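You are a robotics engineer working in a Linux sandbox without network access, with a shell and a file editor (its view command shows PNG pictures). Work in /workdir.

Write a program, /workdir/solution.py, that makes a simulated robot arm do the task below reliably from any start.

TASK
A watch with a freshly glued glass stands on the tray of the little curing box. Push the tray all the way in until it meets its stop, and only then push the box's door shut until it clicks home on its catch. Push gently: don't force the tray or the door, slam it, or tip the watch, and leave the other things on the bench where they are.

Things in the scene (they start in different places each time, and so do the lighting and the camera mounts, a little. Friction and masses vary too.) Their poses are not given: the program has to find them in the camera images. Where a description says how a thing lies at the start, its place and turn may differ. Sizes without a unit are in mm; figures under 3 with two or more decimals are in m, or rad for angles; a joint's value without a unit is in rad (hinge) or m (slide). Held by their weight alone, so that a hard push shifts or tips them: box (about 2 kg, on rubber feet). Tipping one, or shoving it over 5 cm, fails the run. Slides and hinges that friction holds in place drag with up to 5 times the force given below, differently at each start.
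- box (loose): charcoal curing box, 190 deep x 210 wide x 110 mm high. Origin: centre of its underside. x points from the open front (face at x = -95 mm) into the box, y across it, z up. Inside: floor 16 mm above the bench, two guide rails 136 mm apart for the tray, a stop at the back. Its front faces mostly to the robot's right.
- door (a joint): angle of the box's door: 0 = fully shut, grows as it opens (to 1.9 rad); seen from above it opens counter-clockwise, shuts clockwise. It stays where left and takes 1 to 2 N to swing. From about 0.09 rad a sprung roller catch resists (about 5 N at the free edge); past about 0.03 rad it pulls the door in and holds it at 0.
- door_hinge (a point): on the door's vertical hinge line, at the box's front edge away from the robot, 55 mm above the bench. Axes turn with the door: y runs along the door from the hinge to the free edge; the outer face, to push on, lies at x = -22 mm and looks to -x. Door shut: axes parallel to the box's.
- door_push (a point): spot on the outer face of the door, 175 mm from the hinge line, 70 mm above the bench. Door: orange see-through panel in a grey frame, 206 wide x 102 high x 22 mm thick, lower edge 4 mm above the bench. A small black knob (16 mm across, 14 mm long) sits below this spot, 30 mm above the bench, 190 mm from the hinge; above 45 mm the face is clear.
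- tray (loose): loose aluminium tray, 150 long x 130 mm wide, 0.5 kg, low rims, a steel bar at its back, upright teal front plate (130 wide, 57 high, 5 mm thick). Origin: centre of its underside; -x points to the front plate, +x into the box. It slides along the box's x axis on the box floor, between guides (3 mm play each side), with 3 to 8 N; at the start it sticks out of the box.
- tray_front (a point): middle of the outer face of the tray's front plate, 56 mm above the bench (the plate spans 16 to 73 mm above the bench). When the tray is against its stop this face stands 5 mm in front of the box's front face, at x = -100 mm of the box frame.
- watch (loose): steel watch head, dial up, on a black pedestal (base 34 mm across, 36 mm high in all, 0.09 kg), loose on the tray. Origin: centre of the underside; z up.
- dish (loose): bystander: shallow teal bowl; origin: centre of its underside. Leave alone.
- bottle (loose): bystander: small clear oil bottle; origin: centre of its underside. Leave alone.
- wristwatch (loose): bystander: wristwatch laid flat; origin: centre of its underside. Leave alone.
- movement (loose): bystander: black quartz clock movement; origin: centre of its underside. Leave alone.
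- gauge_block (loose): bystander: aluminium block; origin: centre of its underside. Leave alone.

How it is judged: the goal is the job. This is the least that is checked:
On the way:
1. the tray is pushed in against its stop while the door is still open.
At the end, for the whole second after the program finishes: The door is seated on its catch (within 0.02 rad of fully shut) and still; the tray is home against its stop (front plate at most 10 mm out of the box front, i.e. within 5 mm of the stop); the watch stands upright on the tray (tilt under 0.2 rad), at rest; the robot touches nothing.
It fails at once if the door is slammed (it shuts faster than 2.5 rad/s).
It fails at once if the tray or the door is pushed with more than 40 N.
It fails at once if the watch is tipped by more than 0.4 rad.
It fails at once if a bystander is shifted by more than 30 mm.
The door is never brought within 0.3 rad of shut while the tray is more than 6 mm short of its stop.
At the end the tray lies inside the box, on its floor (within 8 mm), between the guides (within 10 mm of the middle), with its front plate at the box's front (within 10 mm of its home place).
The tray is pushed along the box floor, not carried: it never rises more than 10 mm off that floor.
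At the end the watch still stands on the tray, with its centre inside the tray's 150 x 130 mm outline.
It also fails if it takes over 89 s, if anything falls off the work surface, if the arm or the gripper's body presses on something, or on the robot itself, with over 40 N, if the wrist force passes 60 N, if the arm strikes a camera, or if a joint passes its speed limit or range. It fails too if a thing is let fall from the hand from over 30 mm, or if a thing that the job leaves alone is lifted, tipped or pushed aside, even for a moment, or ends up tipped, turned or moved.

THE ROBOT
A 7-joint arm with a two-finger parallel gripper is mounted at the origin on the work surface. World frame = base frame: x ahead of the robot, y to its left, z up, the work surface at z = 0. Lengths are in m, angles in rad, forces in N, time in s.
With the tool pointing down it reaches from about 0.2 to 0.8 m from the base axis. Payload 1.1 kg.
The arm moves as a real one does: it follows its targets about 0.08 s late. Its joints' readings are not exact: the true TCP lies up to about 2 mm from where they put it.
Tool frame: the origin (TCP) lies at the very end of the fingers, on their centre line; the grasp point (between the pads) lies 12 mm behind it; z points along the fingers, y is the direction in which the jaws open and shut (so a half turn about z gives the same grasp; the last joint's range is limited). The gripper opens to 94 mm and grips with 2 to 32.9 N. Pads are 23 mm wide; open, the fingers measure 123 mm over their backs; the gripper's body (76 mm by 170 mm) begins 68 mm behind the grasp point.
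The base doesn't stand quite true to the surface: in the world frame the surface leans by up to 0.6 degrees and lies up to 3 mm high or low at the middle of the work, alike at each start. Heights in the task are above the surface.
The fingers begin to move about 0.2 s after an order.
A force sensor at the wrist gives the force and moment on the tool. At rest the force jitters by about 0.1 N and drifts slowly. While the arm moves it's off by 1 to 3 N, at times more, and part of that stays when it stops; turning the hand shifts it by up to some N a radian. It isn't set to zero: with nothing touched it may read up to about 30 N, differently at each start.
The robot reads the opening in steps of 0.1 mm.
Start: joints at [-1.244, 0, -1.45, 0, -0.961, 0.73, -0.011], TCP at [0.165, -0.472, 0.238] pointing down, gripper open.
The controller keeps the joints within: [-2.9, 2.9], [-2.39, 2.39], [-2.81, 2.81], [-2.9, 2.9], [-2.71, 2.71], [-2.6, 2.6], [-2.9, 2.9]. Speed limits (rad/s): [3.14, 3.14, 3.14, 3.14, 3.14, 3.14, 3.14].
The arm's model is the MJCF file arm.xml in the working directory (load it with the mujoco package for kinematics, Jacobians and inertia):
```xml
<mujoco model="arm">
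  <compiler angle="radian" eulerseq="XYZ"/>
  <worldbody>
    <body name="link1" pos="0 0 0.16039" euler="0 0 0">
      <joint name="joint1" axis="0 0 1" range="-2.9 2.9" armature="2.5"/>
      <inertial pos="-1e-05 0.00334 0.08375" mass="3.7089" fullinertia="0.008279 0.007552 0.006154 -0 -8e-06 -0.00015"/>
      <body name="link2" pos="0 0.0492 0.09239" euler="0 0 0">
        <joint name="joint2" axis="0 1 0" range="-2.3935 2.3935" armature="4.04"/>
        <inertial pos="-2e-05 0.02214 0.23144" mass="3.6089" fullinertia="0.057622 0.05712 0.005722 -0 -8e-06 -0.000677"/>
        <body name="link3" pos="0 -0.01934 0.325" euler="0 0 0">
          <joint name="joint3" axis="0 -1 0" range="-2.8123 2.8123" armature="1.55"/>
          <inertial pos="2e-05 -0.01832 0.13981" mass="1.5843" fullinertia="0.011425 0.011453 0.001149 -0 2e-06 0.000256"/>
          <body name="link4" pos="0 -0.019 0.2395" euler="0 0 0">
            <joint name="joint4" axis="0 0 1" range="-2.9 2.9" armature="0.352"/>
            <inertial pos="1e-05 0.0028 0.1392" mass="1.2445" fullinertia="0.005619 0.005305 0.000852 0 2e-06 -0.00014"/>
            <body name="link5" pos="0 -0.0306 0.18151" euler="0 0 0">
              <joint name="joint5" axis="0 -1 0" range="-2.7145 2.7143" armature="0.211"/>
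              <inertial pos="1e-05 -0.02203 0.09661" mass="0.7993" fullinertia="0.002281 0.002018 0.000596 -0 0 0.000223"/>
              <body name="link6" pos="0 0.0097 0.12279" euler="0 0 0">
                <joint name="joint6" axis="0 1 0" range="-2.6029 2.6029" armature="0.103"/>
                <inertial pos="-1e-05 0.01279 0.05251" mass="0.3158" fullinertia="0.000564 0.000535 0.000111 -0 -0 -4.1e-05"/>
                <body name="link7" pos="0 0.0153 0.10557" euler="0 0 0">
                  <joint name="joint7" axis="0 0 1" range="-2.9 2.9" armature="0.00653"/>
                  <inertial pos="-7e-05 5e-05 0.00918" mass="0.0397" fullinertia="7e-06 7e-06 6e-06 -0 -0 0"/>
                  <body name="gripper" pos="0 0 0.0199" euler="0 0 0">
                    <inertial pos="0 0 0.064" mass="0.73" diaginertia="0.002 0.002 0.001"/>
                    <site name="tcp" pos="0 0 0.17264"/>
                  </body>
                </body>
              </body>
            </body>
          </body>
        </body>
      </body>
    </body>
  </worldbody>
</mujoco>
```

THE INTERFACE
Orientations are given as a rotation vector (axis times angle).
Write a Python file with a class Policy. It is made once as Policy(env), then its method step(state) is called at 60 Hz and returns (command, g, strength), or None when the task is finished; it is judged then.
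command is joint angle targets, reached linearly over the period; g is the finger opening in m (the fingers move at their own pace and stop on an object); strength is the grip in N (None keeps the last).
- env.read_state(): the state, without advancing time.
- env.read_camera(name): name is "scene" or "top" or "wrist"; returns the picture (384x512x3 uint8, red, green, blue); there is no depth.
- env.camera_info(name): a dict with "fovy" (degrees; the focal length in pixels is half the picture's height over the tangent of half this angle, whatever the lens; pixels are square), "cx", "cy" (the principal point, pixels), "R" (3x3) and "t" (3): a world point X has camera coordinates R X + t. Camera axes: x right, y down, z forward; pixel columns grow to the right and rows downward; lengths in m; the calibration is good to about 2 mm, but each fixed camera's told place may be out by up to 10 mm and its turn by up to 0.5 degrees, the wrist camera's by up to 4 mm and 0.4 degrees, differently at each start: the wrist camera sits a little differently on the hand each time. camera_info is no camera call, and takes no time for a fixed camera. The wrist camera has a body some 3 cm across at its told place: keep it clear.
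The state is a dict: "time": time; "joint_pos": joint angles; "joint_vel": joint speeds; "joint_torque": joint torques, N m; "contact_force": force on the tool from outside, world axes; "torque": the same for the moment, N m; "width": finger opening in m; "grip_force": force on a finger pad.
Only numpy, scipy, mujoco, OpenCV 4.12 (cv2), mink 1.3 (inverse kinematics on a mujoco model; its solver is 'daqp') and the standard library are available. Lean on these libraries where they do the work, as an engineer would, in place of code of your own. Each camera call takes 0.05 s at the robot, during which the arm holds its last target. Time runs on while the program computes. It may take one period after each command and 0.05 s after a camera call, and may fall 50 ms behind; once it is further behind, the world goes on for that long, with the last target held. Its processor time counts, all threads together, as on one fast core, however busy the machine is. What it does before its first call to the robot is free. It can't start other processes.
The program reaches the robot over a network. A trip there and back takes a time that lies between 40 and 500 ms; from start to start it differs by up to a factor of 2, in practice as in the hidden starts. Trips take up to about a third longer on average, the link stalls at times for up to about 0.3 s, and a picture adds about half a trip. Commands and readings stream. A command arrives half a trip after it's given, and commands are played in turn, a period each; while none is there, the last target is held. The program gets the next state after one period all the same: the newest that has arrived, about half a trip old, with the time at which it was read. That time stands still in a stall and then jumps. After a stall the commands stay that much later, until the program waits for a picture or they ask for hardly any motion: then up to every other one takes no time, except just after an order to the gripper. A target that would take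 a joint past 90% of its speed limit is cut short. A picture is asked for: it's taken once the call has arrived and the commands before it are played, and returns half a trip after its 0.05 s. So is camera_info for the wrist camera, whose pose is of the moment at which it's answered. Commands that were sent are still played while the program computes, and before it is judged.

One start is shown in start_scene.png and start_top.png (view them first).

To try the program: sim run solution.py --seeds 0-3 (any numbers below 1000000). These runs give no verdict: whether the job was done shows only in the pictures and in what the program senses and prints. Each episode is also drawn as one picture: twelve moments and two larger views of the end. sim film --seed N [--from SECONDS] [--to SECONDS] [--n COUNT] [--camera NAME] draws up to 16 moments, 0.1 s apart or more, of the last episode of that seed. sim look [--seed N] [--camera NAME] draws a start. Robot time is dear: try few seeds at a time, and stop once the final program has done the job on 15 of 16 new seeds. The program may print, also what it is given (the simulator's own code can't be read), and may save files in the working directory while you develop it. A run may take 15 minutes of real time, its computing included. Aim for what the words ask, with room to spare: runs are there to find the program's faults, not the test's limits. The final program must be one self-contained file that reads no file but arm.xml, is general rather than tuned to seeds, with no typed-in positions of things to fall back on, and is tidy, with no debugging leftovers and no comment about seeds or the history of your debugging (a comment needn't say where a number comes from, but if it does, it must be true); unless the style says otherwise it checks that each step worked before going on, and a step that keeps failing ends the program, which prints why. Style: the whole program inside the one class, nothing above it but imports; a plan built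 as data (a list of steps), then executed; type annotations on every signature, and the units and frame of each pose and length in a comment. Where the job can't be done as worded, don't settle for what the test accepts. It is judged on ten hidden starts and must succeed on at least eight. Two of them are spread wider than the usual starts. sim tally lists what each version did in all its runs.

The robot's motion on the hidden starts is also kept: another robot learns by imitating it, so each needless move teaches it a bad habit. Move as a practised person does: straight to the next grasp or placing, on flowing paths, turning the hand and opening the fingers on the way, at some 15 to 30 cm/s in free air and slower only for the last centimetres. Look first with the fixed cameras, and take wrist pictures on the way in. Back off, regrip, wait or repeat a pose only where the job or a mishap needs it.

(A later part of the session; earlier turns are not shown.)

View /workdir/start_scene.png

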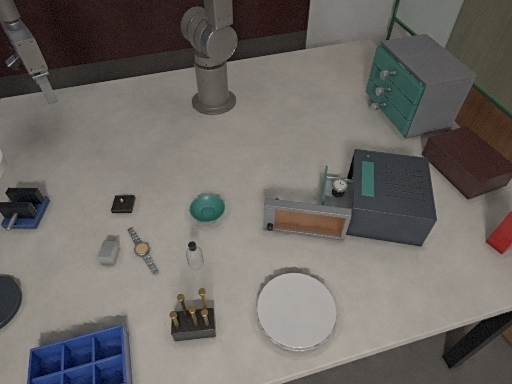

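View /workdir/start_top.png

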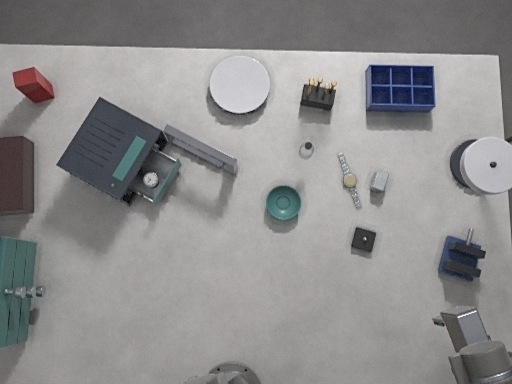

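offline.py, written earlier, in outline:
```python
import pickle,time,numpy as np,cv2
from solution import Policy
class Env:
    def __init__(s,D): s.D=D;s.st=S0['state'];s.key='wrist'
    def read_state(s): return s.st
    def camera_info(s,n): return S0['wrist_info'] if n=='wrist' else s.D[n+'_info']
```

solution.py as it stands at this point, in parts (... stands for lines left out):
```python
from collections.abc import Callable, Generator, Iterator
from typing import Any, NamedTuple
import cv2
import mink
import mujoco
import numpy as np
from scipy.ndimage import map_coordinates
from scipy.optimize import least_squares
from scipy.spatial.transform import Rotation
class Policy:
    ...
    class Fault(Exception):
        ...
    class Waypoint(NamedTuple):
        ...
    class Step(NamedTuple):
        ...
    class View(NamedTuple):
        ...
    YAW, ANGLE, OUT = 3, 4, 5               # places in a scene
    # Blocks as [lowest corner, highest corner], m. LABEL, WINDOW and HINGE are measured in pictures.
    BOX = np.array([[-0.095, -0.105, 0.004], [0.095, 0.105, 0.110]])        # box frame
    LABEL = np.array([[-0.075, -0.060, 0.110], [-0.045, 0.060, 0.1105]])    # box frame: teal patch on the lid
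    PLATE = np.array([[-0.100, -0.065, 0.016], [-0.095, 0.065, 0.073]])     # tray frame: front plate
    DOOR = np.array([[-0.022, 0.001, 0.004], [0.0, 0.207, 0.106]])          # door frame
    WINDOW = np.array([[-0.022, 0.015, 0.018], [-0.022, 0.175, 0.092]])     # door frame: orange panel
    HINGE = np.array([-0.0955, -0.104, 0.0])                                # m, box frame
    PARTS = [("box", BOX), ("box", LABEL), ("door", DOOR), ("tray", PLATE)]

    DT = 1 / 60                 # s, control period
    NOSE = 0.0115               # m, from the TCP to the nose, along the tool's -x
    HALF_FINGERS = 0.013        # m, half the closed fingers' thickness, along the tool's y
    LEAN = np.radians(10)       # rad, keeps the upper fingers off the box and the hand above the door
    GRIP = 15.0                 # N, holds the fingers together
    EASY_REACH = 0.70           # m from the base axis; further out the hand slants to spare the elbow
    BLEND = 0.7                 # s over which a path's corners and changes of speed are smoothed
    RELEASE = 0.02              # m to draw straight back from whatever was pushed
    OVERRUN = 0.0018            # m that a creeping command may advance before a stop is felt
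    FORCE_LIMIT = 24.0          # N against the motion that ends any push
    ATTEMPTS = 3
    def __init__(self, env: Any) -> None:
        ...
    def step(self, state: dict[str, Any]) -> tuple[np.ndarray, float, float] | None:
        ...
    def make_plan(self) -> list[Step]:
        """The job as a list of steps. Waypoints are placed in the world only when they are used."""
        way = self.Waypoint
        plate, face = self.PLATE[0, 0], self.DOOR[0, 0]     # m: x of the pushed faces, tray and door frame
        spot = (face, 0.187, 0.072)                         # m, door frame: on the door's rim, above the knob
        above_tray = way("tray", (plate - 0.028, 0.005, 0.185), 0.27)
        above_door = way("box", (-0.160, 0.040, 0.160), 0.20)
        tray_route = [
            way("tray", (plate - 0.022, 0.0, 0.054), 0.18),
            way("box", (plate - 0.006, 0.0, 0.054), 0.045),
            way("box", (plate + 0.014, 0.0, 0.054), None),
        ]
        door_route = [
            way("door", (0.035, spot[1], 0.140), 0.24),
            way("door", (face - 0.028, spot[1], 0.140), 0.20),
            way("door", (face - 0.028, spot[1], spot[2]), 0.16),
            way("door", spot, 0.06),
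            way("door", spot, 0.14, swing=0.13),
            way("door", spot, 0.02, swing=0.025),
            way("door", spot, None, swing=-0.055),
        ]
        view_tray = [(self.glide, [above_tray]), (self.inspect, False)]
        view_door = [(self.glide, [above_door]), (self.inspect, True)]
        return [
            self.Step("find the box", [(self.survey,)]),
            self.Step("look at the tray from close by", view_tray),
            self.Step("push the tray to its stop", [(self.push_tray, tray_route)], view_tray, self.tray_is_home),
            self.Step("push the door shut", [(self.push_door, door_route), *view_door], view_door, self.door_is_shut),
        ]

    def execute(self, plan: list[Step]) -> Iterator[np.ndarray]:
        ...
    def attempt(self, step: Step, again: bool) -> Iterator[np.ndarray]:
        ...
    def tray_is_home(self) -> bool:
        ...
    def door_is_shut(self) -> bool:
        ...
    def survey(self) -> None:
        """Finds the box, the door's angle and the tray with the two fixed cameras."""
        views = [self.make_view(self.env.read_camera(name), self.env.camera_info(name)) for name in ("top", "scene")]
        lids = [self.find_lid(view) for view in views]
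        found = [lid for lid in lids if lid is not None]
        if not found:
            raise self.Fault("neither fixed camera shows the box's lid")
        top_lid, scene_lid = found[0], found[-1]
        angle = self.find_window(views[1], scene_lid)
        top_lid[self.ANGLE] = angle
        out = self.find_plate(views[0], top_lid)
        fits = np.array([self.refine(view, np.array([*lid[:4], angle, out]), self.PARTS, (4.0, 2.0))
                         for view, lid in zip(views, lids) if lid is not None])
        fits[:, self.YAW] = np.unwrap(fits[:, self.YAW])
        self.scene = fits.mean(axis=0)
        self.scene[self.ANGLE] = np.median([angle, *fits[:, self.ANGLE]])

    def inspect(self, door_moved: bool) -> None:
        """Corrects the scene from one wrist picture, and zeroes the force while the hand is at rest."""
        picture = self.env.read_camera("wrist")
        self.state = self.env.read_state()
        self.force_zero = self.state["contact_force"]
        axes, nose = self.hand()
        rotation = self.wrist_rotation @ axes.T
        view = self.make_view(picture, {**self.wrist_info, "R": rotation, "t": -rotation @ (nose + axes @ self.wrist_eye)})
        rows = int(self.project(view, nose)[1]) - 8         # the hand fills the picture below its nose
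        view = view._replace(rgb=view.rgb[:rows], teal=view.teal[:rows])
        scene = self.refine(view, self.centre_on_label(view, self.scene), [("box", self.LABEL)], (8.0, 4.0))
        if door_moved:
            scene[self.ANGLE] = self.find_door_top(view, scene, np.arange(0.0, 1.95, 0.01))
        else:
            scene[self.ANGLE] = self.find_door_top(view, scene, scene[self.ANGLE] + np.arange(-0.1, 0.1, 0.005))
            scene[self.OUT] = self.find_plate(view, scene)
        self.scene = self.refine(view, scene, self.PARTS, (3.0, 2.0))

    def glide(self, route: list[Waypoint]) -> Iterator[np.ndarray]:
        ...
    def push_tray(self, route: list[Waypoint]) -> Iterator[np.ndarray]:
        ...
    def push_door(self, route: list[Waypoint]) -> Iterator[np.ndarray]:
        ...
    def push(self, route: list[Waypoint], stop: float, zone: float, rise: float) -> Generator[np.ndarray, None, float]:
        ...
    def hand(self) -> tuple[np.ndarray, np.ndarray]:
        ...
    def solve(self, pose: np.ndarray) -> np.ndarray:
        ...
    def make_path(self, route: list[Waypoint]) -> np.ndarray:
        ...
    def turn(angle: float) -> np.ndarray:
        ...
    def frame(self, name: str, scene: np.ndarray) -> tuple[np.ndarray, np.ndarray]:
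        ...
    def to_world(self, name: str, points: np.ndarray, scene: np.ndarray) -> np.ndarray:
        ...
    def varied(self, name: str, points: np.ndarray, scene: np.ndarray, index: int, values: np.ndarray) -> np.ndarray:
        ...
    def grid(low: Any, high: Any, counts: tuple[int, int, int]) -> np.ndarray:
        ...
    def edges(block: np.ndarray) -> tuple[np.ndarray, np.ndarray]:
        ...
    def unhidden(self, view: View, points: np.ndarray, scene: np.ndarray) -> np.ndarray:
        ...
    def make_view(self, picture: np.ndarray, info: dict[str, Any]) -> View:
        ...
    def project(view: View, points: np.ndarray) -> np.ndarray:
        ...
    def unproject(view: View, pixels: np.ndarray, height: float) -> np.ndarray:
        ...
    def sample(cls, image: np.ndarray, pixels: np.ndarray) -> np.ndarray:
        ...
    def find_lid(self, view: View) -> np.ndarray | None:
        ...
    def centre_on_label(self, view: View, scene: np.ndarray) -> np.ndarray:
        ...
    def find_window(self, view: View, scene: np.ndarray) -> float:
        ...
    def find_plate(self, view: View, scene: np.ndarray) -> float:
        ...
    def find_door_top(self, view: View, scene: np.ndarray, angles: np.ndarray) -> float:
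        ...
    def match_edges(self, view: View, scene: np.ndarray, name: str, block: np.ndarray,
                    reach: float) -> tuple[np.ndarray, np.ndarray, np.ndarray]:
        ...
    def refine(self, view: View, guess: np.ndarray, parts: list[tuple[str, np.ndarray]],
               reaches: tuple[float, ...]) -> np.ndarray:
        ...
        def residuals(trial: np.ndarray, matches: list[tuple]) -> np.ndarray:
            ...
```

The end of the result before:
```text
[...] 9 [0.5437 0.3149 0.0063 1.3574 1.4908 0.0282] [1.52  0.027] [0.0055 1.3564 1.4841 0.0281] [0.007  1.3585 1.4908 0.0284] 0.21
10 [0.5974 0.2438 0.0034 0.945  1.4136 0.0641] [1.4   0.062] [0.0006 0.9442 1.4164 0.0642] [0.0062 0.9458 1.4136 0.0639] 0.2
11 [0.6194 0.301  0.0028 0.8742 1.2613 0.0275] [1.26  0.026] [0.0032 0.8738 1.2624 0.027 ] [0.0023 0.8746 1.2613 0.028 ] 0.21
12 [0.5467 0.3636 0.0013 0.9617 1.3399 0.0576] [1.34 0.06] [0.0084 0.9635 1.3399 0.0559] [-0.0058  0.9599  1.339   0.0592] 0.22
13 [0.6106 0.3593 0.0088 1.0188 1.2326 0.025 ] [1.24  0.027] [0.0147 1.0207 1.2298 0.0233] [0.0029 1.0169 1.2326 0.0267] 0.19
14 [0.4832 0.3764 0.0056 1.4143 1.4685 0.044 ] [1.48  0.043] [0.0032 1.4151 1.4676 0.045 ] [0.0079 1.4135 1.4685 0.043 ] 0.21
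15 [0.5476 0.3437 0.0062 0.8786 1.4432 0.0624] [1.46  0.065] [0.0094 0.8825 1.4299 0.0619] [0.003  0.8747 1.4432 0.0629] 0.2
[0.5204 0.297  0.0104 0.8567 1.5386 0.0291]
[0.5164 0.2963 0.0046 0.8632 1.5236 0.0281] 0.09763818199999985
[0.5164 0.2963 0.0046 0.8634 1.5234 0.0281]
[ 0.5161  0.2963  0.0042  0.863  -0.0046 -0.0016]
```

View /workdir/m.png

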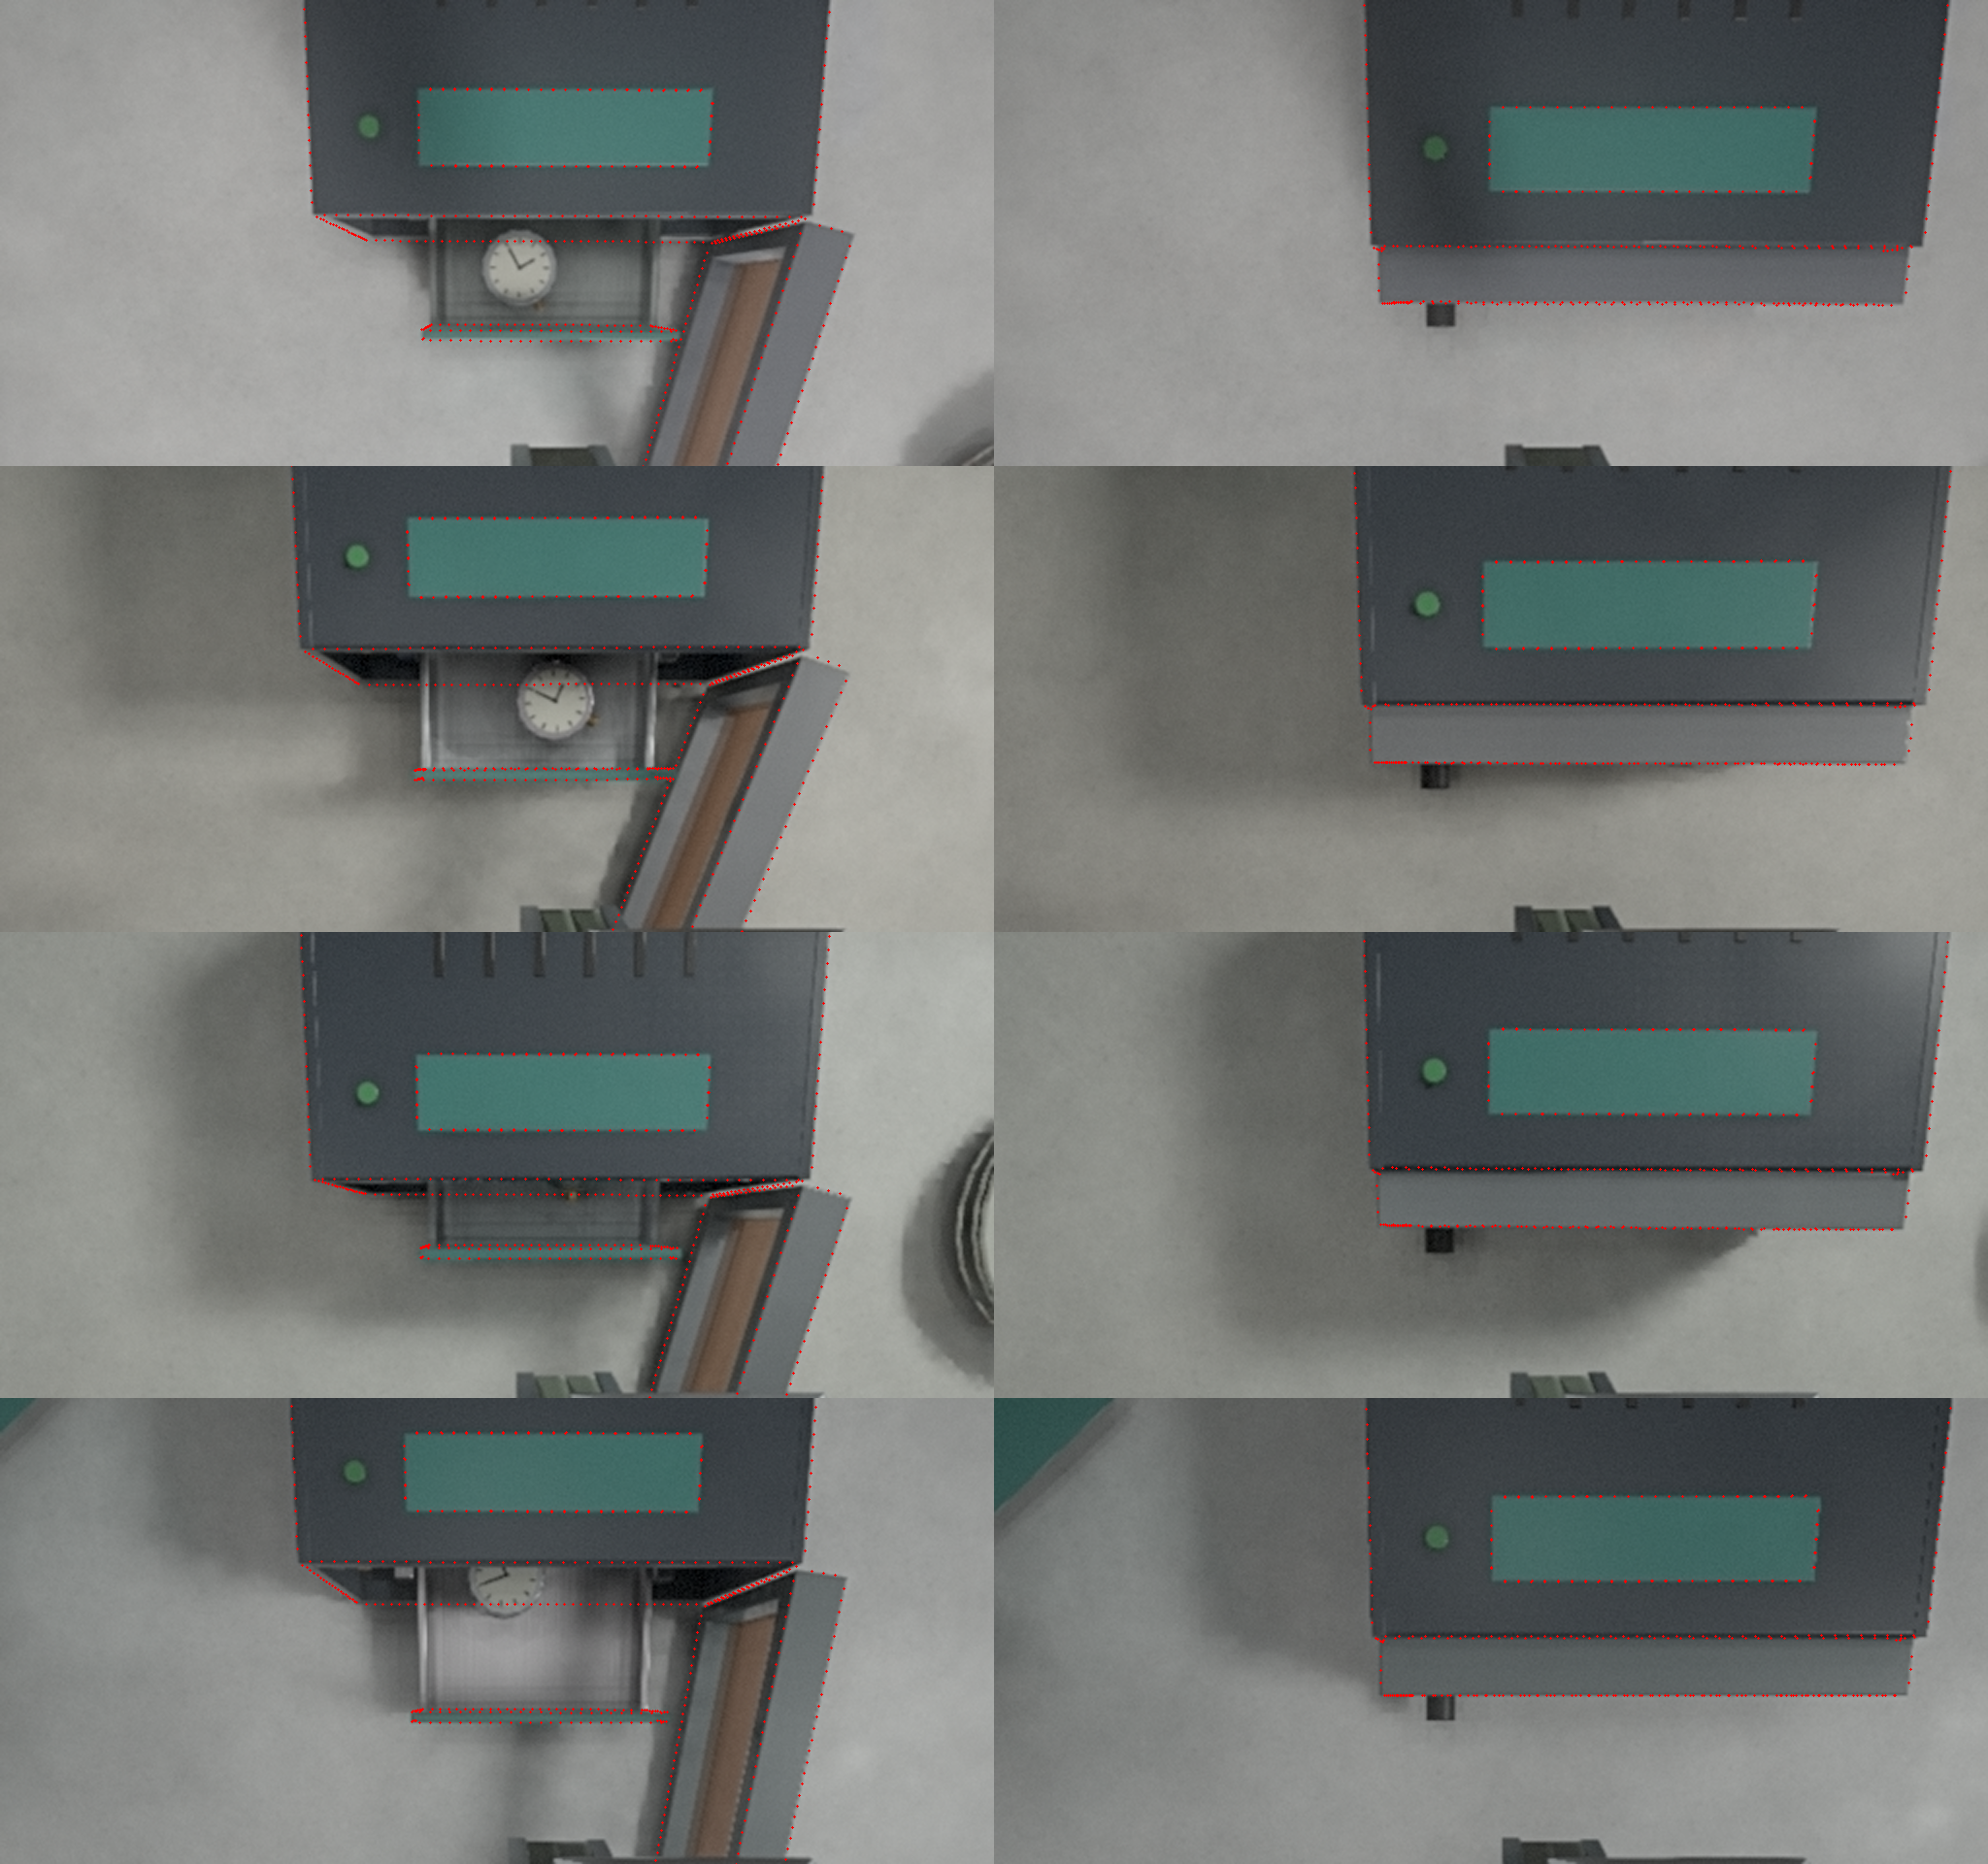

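```bash
cd /workdir; cat > t.py <<'E'
from offline import *
for i in range(16):
    D=pickle.load(open('data/s%d.pkl'%i,'rb'));P=Policy(Env(D));o=[]
    for n in('top','scene'):
        v=P.make_view(D[n],D[n+'_info']);l=P.find_lid(v);s=P.refine(v,l,P.PARTS[:2],(4.,2.))
        a=P.find_door_top(v,s,np.arange(.5,1.95,.01));s[4]=a
        if n=='scene': o+=[P.find_window(v,s),l[3]-s[3]]
        s[5]=P.find_plate(v,s)
        o+=[a,P.refine(v,s,P.PARTS,(3.,2.))[4],s[5]]
    print(i,np.array(o))
E
python t.py
```

```text
0 [ 1.32    1.313   0.046   1.3    -0.0152  1.94    1.9549  0.047 ]
1 [1.53   1.5334 0.029  1.52   0.0123 1.58   1.5407 0.027 ]
2 [ 1.46    1.4407  0.035   1.44   -0.0013  1.46    1.4608  0.034 ]
3 [ 1.25    1.2393  0.049   1.22   -0.0008  1.23    1.2417  0.048 ]
4 [1.46   1.4489 0.053  1.44   0.0006 1.44   1.4507 0.051 ]
5 [ 1.23    1.2168  0.052   1.22   -0.0006  1.22    1.2249  0.049 ]
6 [ 1.61    1.606   0.04    1.56   -0.0105  1.63    1.6051  0.039 ]
7 [1.34   1.3298 0.029  1.3    0.064  1.77   1.7755 0.028 ]
8 [ 1.56    1.562   0.051   1.54   -0.0058  1.53    1.5496  0.052 ]
9 [ 1.49    1.4822  0.025   1.48   -0.0004  1.48    1.4896  0.027 ]
10 [1.43   1.4168 0.062  1.4    0.0016 1.94   1.9502 0.062 ]
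11 [1.28   1.2623 0.026  1.24   0.0047 1.26   1.2607 0.027 ]
12 [1.34   1.3398 0.059  1.32   0.0022 1.34   1.338  0.057 ]
13 [1.24   1.2296 0.025  1.22   0.0081 1.82   1.8328 0.024 ]
14 [ 1.48    1.4652  0.043   1.46   -0.0064  1.46    1.4677  0.044 ]
15 [ 1.44    1.4299  0.064   1.42   -0.0061  1.44    1.4424  0.061 ]
```

```bash
cd /workdir; python - <<'E'
s=open('solution.py').read()
def rep(a,b):
    global s
    assert s.count(a)==1,a
    s=s.replace(a,b)
i=s.index("        lids = [self.find_lid(view) for view in views]");j=s.index("    def inspect(")
s=s[:i]+'''        lids = [self.find_lid(view) for view in views]
        sightings = [(view, self.refine(view, lid, self.BODY, (6.0, 4.0, 2.0)))
                     for view, lid in zip(views, lids) if lid is not None]
        if not sightings:
            raise self.Fault("neither fixed camera shows the box's lid")
        angle = self.find_window(views[1], sightings[-1][1])
        out = self.find_plate(views[0], sightings[0][1])
        fits = []
        for view, scene in sightings:
            scene[self.ANGLE] = self.find_door_top(view, scene, angle + np.arange(-0.15, 0.15, 0.01))
            scene[self.OUT] = out
            fits.append(self.refine(view, scene, self.PARTS, (3.0, 2.0)))
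        fits[0][self.YAW] = np.unwrap([fits[-1][self.YAW], fits[0][self.YAW]])[1]
        self.scene = np.mean(fits, axis=0)

'''+s[j:]
rep("np.arange(-0.1, 0.1, 0.005)","np.arange(-0.15, 0.15, 0.005)")
rep('''    PARTS = [("box", BOX), ("box", LABEL), ("door", DOOR), ("tray", PLATE)]
''','''    BODY = [("box", BOX), ("box", LABEL)]
    PARTS = [*BODY, ("door", DOOR), ("tray", PLATE)]
''')
rep('''way("door", (face - 0.028, spot[1], 0.140), 0.20)''','''way("door", (face - 0.030, spot[1], 0.140), 0.20)''')
rep('''way("door", (face - 0.028, spot[1], spot[2]), 0.16)''','''way("door", (face - 0.030, spot[1], spot[2]), 0.16)''')
open('solution.py','w').write(s)
E
python offline.py | head -20 | cut -c1-60
mkdir -p looks; for s in $(seq 100 159); do for c in top scene; do f=$(sim look --seed $s --camera $c | cut -d' ' -f2); mv $f looks/${s}_$c.png; done; done
cat > t.py <<'E'
from offline import *
B=pickle.load(open('data/s3.pkl','rb'));outs=[]
for i in range(100,160):
    D=dict(B)
    for n in('top','scene'): D[n]=cv2.imread('looks/%d_%s.png'%(i,n))[...,::-1].copy()
    P=Policy(Env(D));r=P.refine;L=[]
    P.refine=lambda v,g,*k:(L.append((v,r(v,g,*k))),L[-1][1])[1]
    try: P.survey()
    except Exception as e: print(i,'FAIL',e);continue
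    print(i,len(L),P.scene,L[-1][1][4:]-L[-2][1][4:])
    v,s=L[-2];k=2;o=cv2.resize(D['top'][...,::-1],None,fx=k,fy=k)
    for part,b in P.PARTS:
        w=P.to_world(part,P.edges(b)[0][::2],s);w=w[P.unhidden(v,w,s)]
        for p in P.project(v,w): cv2.circle(o,tuple(((p+.5)*k-.5).round().astype(int).tolist()),1,(0,0,255),-1)
    c=P.project(v,P.to_world('box',np.array([-.1,0,.06]),s))*k
    outs.append(cv2.resize(cv2.getRectSubPix(o,(400,320),(float(c[0]),float(c[1]))),None,fx=.62,fy=.62,interpolation=cv2.INTER_AREA))
outs+=[outs[0]*0]*(64-len(outs))
cv2.imwrite('m.png',np.vstack([np.hstack(outs[i:i+8]) for i in range(0,64,8)]))
E
python t.py
```

View /workdir/m.png

```text
0 [0.5306 0.3323 0.0066 1.4708 1.3227 0.0482] [0. 0.] [0.013
1 [0.5204 0.2969 0.011  0.8563 1.5367 0.0294] [0. 0.] [0.005
2 [0.511  0.3811 0.0088 0.9104 1.4508 0.0367] [0. 0.] [0.011
3 [0.4401 0.3498 0.0023 1.232  1.2406 0.0497] [0. 0.] [0.004
4 [0.5033 0.3617 0.0037 0.9005 1.4497 0.0537] [0. 0.] [-0.00
5 [0.6124 0.3442 0.0044 1.0332 1.2214 0.0522] [0. 0.] [0.000
6 [0.4973 0.3808 0.0034 1.0998 1.6061 0.0415] [0. 0.] [-0.  
7 [0.6065 0.2777 0.0031 0.9991 1.3299 0.0302] [0. 0.] [-0.00
8 [0.5204 0.3298 0.0006 1.3595 1.5558 0.0519] [0. 0.] [0.003
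9 [0.5435 0.3147 0.0069 1.3576 1.487  0.0281] [0. 0.] [0.007
10 [0.5973 0.2437 0.0039 0.9447 1.4162 0.0641] [0. 0.] [0.00
11 [0.6195 0.3009 0.0027 0.8743 1.2615 0.0277] [0. 0.] [0.00
12 [0.5468 0.3634 0.0015 0.9617 1.339  0.0574] [0. 0.] [0.00
13 [0.6108 0.3593 0.0087 1.0193 1.2304 0.0251] [0. 0.] [0.01
14 [0.4831 0.376  0.0066 1.4145 1.4663 0.0439] [0. 0.] [0.00
15 [0.5478 0.3436 0.0061 0.8789 1.4363 0.0623] [0. 0.] [0.00
[0.5205 0.2968 0.0111 0.8565 1.5358 0.0292]
[0.5166 0.2961 0.0047 0.86   1.5273 0.0282] 0.08909430399999
[0.5164 0.2963 0.0046 0.8632 1.5236 0.0281]
[ 0.5161  0.2964  0.0042  0.8631 -0.0045 -0.0021]
100 4 [ 0.5344  0.2362 -0.0111  0.9085  1.6024  0.0426] [-0.0068 -0.002 ]
101 4 [ 0.5696  0.2786 -0.0068  1.2111  1.3328  0.0287] [-0.0037 -0.0017]
102 4 [ 0.5138  0.3751 -0.0171  1.0858  1.4792  0.0493] [-0.0103  0.0003]
103 4 [0.5329 0.3877 0.004  1.4315 1.5309 0.0634] [-0.0266  0.0006]
104 4 [0.5238 0.3184 0.0184 0.9357 1.3543 0.0364] [0.0029 0.0008]
105 4 [0.5733 0.3073 0.0027 1.166  1.3666 0.0604] [-0.0124 -0.    ]
106 4 [ 0.5873  0.2874 -0.0031  1.1496  1.5906  0.0637] [-0.0185  0.0006]
107 4 [ 0.4586  0.3559 -0.0003  1.3474  1.4145  0.0663] [ 0.0136 -0.0016]
108 4 [0.5968 0.2414 0.0138 1.0386 1.3023 0.0671] [-0.0067 -0.0007]
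109 4 [0.4541 0.3991 0.0073 1.1079 1.4439 0.0609] [-0.0052  0.0002]
110 4 [0.5177 0.3593 0.0076 1.1978 1.2989 0.0301] [-0.0032 -0.0005]
111 4 [ 0.576   0.1982 -0.0033  1.2765  1.5047  0.0643] [0.0003 0.0014]
112 4 [0.6088 0.342  0.0079 0.8239 1.2326 0.0486] [-0.0021  0.002 ]
113 4 [ 0.4743  0.1715 -0.0211  1.1929  1.3691  0.0227] [-0.0719  0.005 ]
114 4 [0.4483 0.2895 0.0157 1.3172 1.4459 0.0406] [-0.0082  0.0003]
115 4 [0.4774 0.28   0.0044 1.3993 1.2016 0.0644] [-0.0197 -0.001 ]
116 4 [0.4396 0.3551 0.0124 1.4825 1.3864 0.0426] [-0.0366  0.0005]
117 4 [0.6233 0.1555 0.0032 1.1025 1.4139 0.0565] [-0.0051  0.001 ]
118 4 [0.6159 0.3662 0.0084 0.9843 1.4366 0.0682] [ 0.0221 -0.0004]
119 4 [0.5441 0.3717 0.0124 0.9423 1.5007 0.0715] [-0.002  -0.0046]
120 4 [0.4799 0.1745 0.0053 1.3412 1.4346 0.0445] [-0.0137  0.0004]
121 4 [ 0.5521  0.3691 -0.0055  1.2277  1.4384  0.0321] [-0.0347  0.0039]
122 4 [ 0.5128  0.2564 -0.0081  0.9893  1.5403  0.0482] [-0.0113  0.0009]
123 4 [ 0.5586  0.1447 -0.0084  1.0258  1.2808  0.0328] [-0.0121 -0.0002]
124 4 [0.4904 0.2819 0.0082 1.3535 1.4701 0.0277] [-0.0252 -0.0012]
125 4 [0.5616 0.2695 0.0066 0.9897 1.2443 0.0314] [0.0013 0.0031]
126 4 [0.4316 0.3803 0.0081 1.5051 1.1749 0.0657] [-0.1622 -0.0002]
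127 4 [ 0.4207  0.3555 -0.005   1.4827  1.3174  0.0427] [-0.0103  0.0007]
128 4 [0.5953 0.3794 0.0096 1.12   1.2349 0.043 ] [ 0.0121 -0.0001]
129 4 [ 0.4229  0.3598 -0.0195  1.4582  1.4863  0.0325] [-0.0884  0.0038]
130 4 [ 0.45    0.361  -0.0097  1.1047  1.4792  0.0497] [-0.0344  0.0002]
131 4 [ 0.566   0.3303 -0.0092  0.9201  1.2401  0.0249] [-0.0078 -0.0013]
132 4 [0.4846 0.348  0.0083 1.4524 1.5354 0.0407] [-0.0193 -0.0019]
133 4 [ 0.5302  0.2633 -0.0097  1.1742  1.4438  0.0595] [-0.0137  0.0002]
134 4 [ 0.4605  0.3438 -0.0071  1.4106  1.2935  0.0326] [-0.0657  0.0012]
135 4 [ 0.5099  0.1606 -0.0051  1.5463  1.2729  0.0606] [-0.0284  0.0012]
136 4 [0.4618 0.3561 0.0037 1.1065 1.5368 0.0473] [ 0.0106 -0.0002]
137 4 [ 0.5088  0.2871 -0.0012  1.2877  1.3919  0.0488] [-0.0058 -0.0009]
138 4 [ 0.5487  0.2823 -0.0098  1.4916  1.542   0.0434] [-0.0193 -0.0007]
139 4 [ 0.6015  0.2598 -0.0045  0.8841  1.5861  0.0674] [-0.0114  0.0035]
140 4 [0.5728 0.2999 0.026  1.017  1.4458 0.0444] [ 0.0054 -0.0004]
141 4 [0.5085 0.2924 0.0129 0.9275 1.4162 0.0424] [ 0.0045 -0.0002]
142 4 [0.5386 0.1788 0.0075 1.5153 1.4799 0.0272] [-0.0374  0.003 ]
143 4 [0.5827 0.3294 0.0257 1.2963 1.4998 0.0302] [ 0.0053 -0.0012]
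144 4 [0.5807 0.3166 0.0043 0.9861 1.3172 0.0663] [-0.0048 -0.0003]
145 4 [0.5348 0.1896 0.01   0.9582 1.5624 0.0397] [-0.0209  0.0013]
146 4 [0.4968 0.2615 0.0158 1.1465 1.5764 0.0626] [-0.0112 -0.001 ]
147 4 [ 0.6358  0.2808 -0.0047  1.2356  1.4775  0.0566] [-0.0829  0.0014]
148 4 [ 0.5973  0.2711 -0.0013  1.2941  1.3357  0.0276] [-0.0605 -0.0001]
149 4 [ 0.6047  0.1832 -0.0008  1.2811  1.3856  0.0601] [0.0022 0.001 ]
150 4 [0.4593 0.3984 0.0144 1.0561 1.4698 0.037 ] [-0.0221  0.0004]
151 4 [0.5648 0.4006 0.0038 1.2752 1.3893 0.0484] [-0.0053 -0.001 ]
152 4 [ 0.435   0.3129 -0.0046  1.2307  1.4164  0.0321] [-0.0141  0.0047]
153 4 [ 0.5645  0.2548 -0.0076  1.4125  1.3302  0.0266] [-0.0192  0.0009]
154 4 [0.6152 0.2391 0.0006 1.0119 1.5764 0.0668] [-0.0095 -0.0003]
155 4 [0.5559 0.3825 0.0031 1.322  1.2967 0.0361] [-0.0351  0.0012]
156 4 [ 0.5783  0.1161 -0.0018  0.9031  1.3106  0.0347] [-0.014   0.0068]
157 4 [0.6182 0.2849 0.0013 1.0377 1.3384 0.0303] [-0.0182 -0.0018]
158 4 [0.5007 0.3843 0.0056 1.2304 1.4888 0.0262] [-0.0488  0.0002]
159 4 [ 0.4977  0.3047 -0.018   0.9896  1.6068  0.0528] [-0.0136 -0.0015]
```

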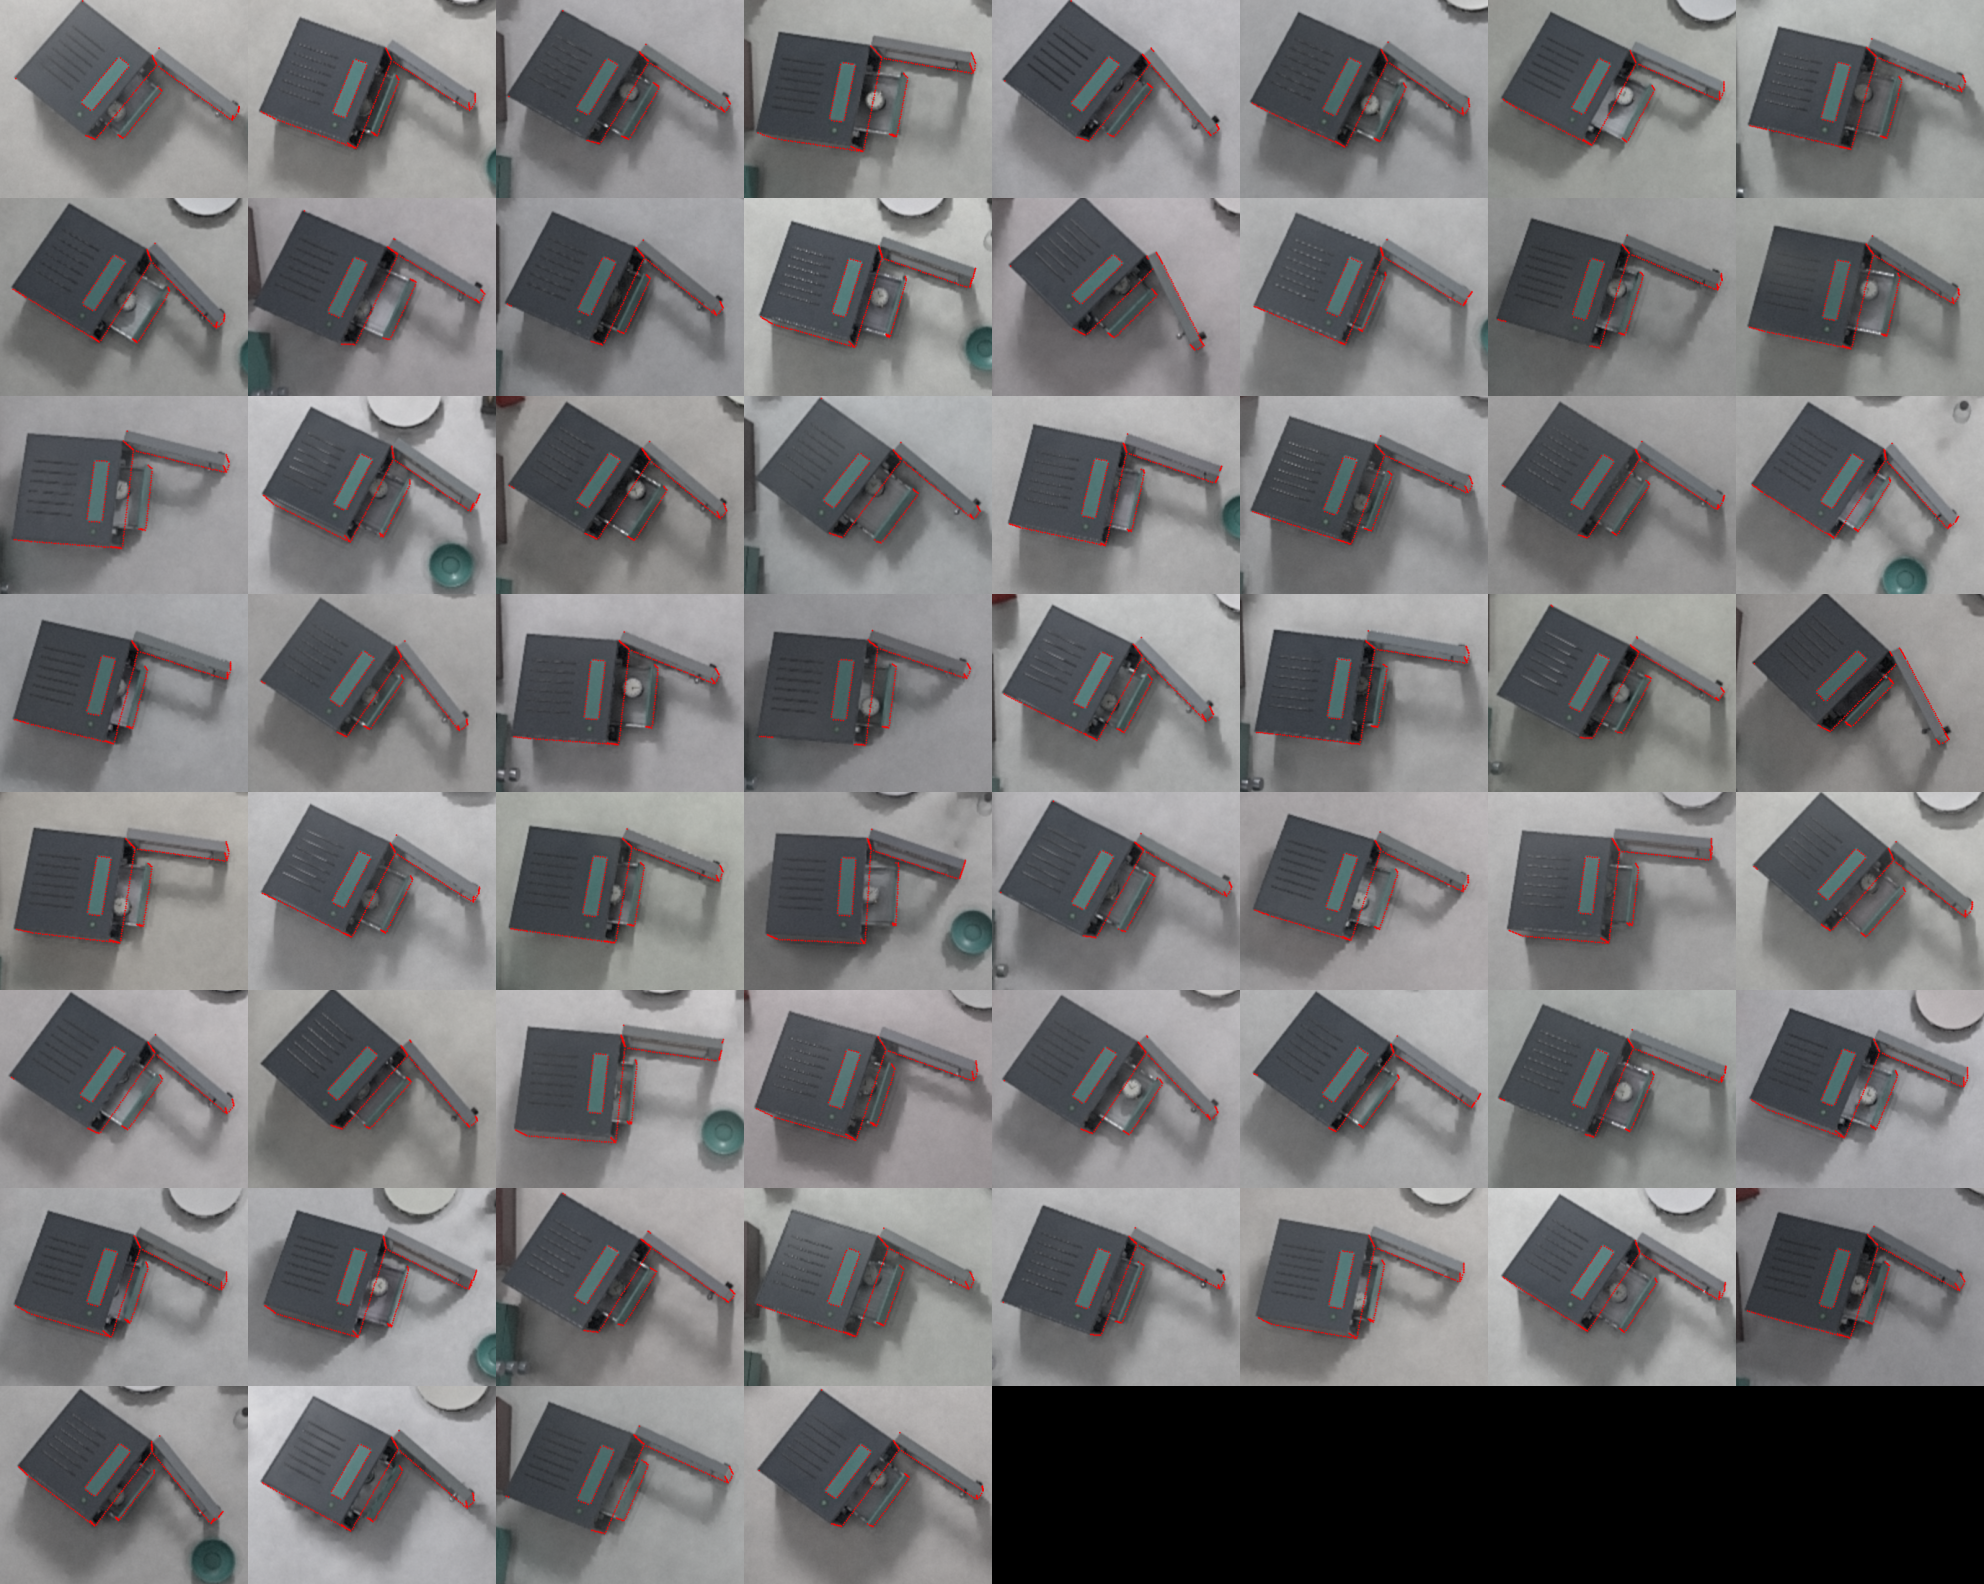

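```bash
cd /workdir; cat > t.py <<'E'
from offline import *
o=[]
for i in (0,3,5,8,10,14):
    D=pickle.load(open('data/s%d.pkl'%i,'rb'));P=Policy(Env(D));V=[P.make_view(D[n],D[n+'_info']) for n in('top','scene')]
    g=P.grid((.6,-.24,.03),(.73,-.1,.12),(65,70,45))
    sc=sum(P.sample(cv2.GaussianBlur(v.rgb[...,1],(0,0),2),P.project(v,g)) for v in V);p=g[np.nanargmin(sc)];print(p)
    c=P.project(V[1],p);a=cv2.resize(D['scene'][...,::-1],None,fx=6,fy=6,interpolation=cv2.INTER_CUBIC)
    for z in (0,.02,.04,.06,.08): cv2.circle(a,tuple((P.project(V[1],np.r_[p[:2],z])*6+2.5).astype(int).tolist()),3,(0,0,255),-1)
    o.append(cv2.getRectSubPix(a,(300,400),(c[0]*6,c[1]*6+50)))
cv2.imwrite('m.png',np.hstack(o))
E
python t.py
```

View /workdir/m.png

```text
[ 0.729 -0.201  0.103]
[ 0.719 -0.181  0.081]
[ 0.665 -0.193  0.075]
[ 0.729 -0.211  0.117]
[ 0.685 -0.237  0.075]
[ 0.677 -0.173  0.079]
```

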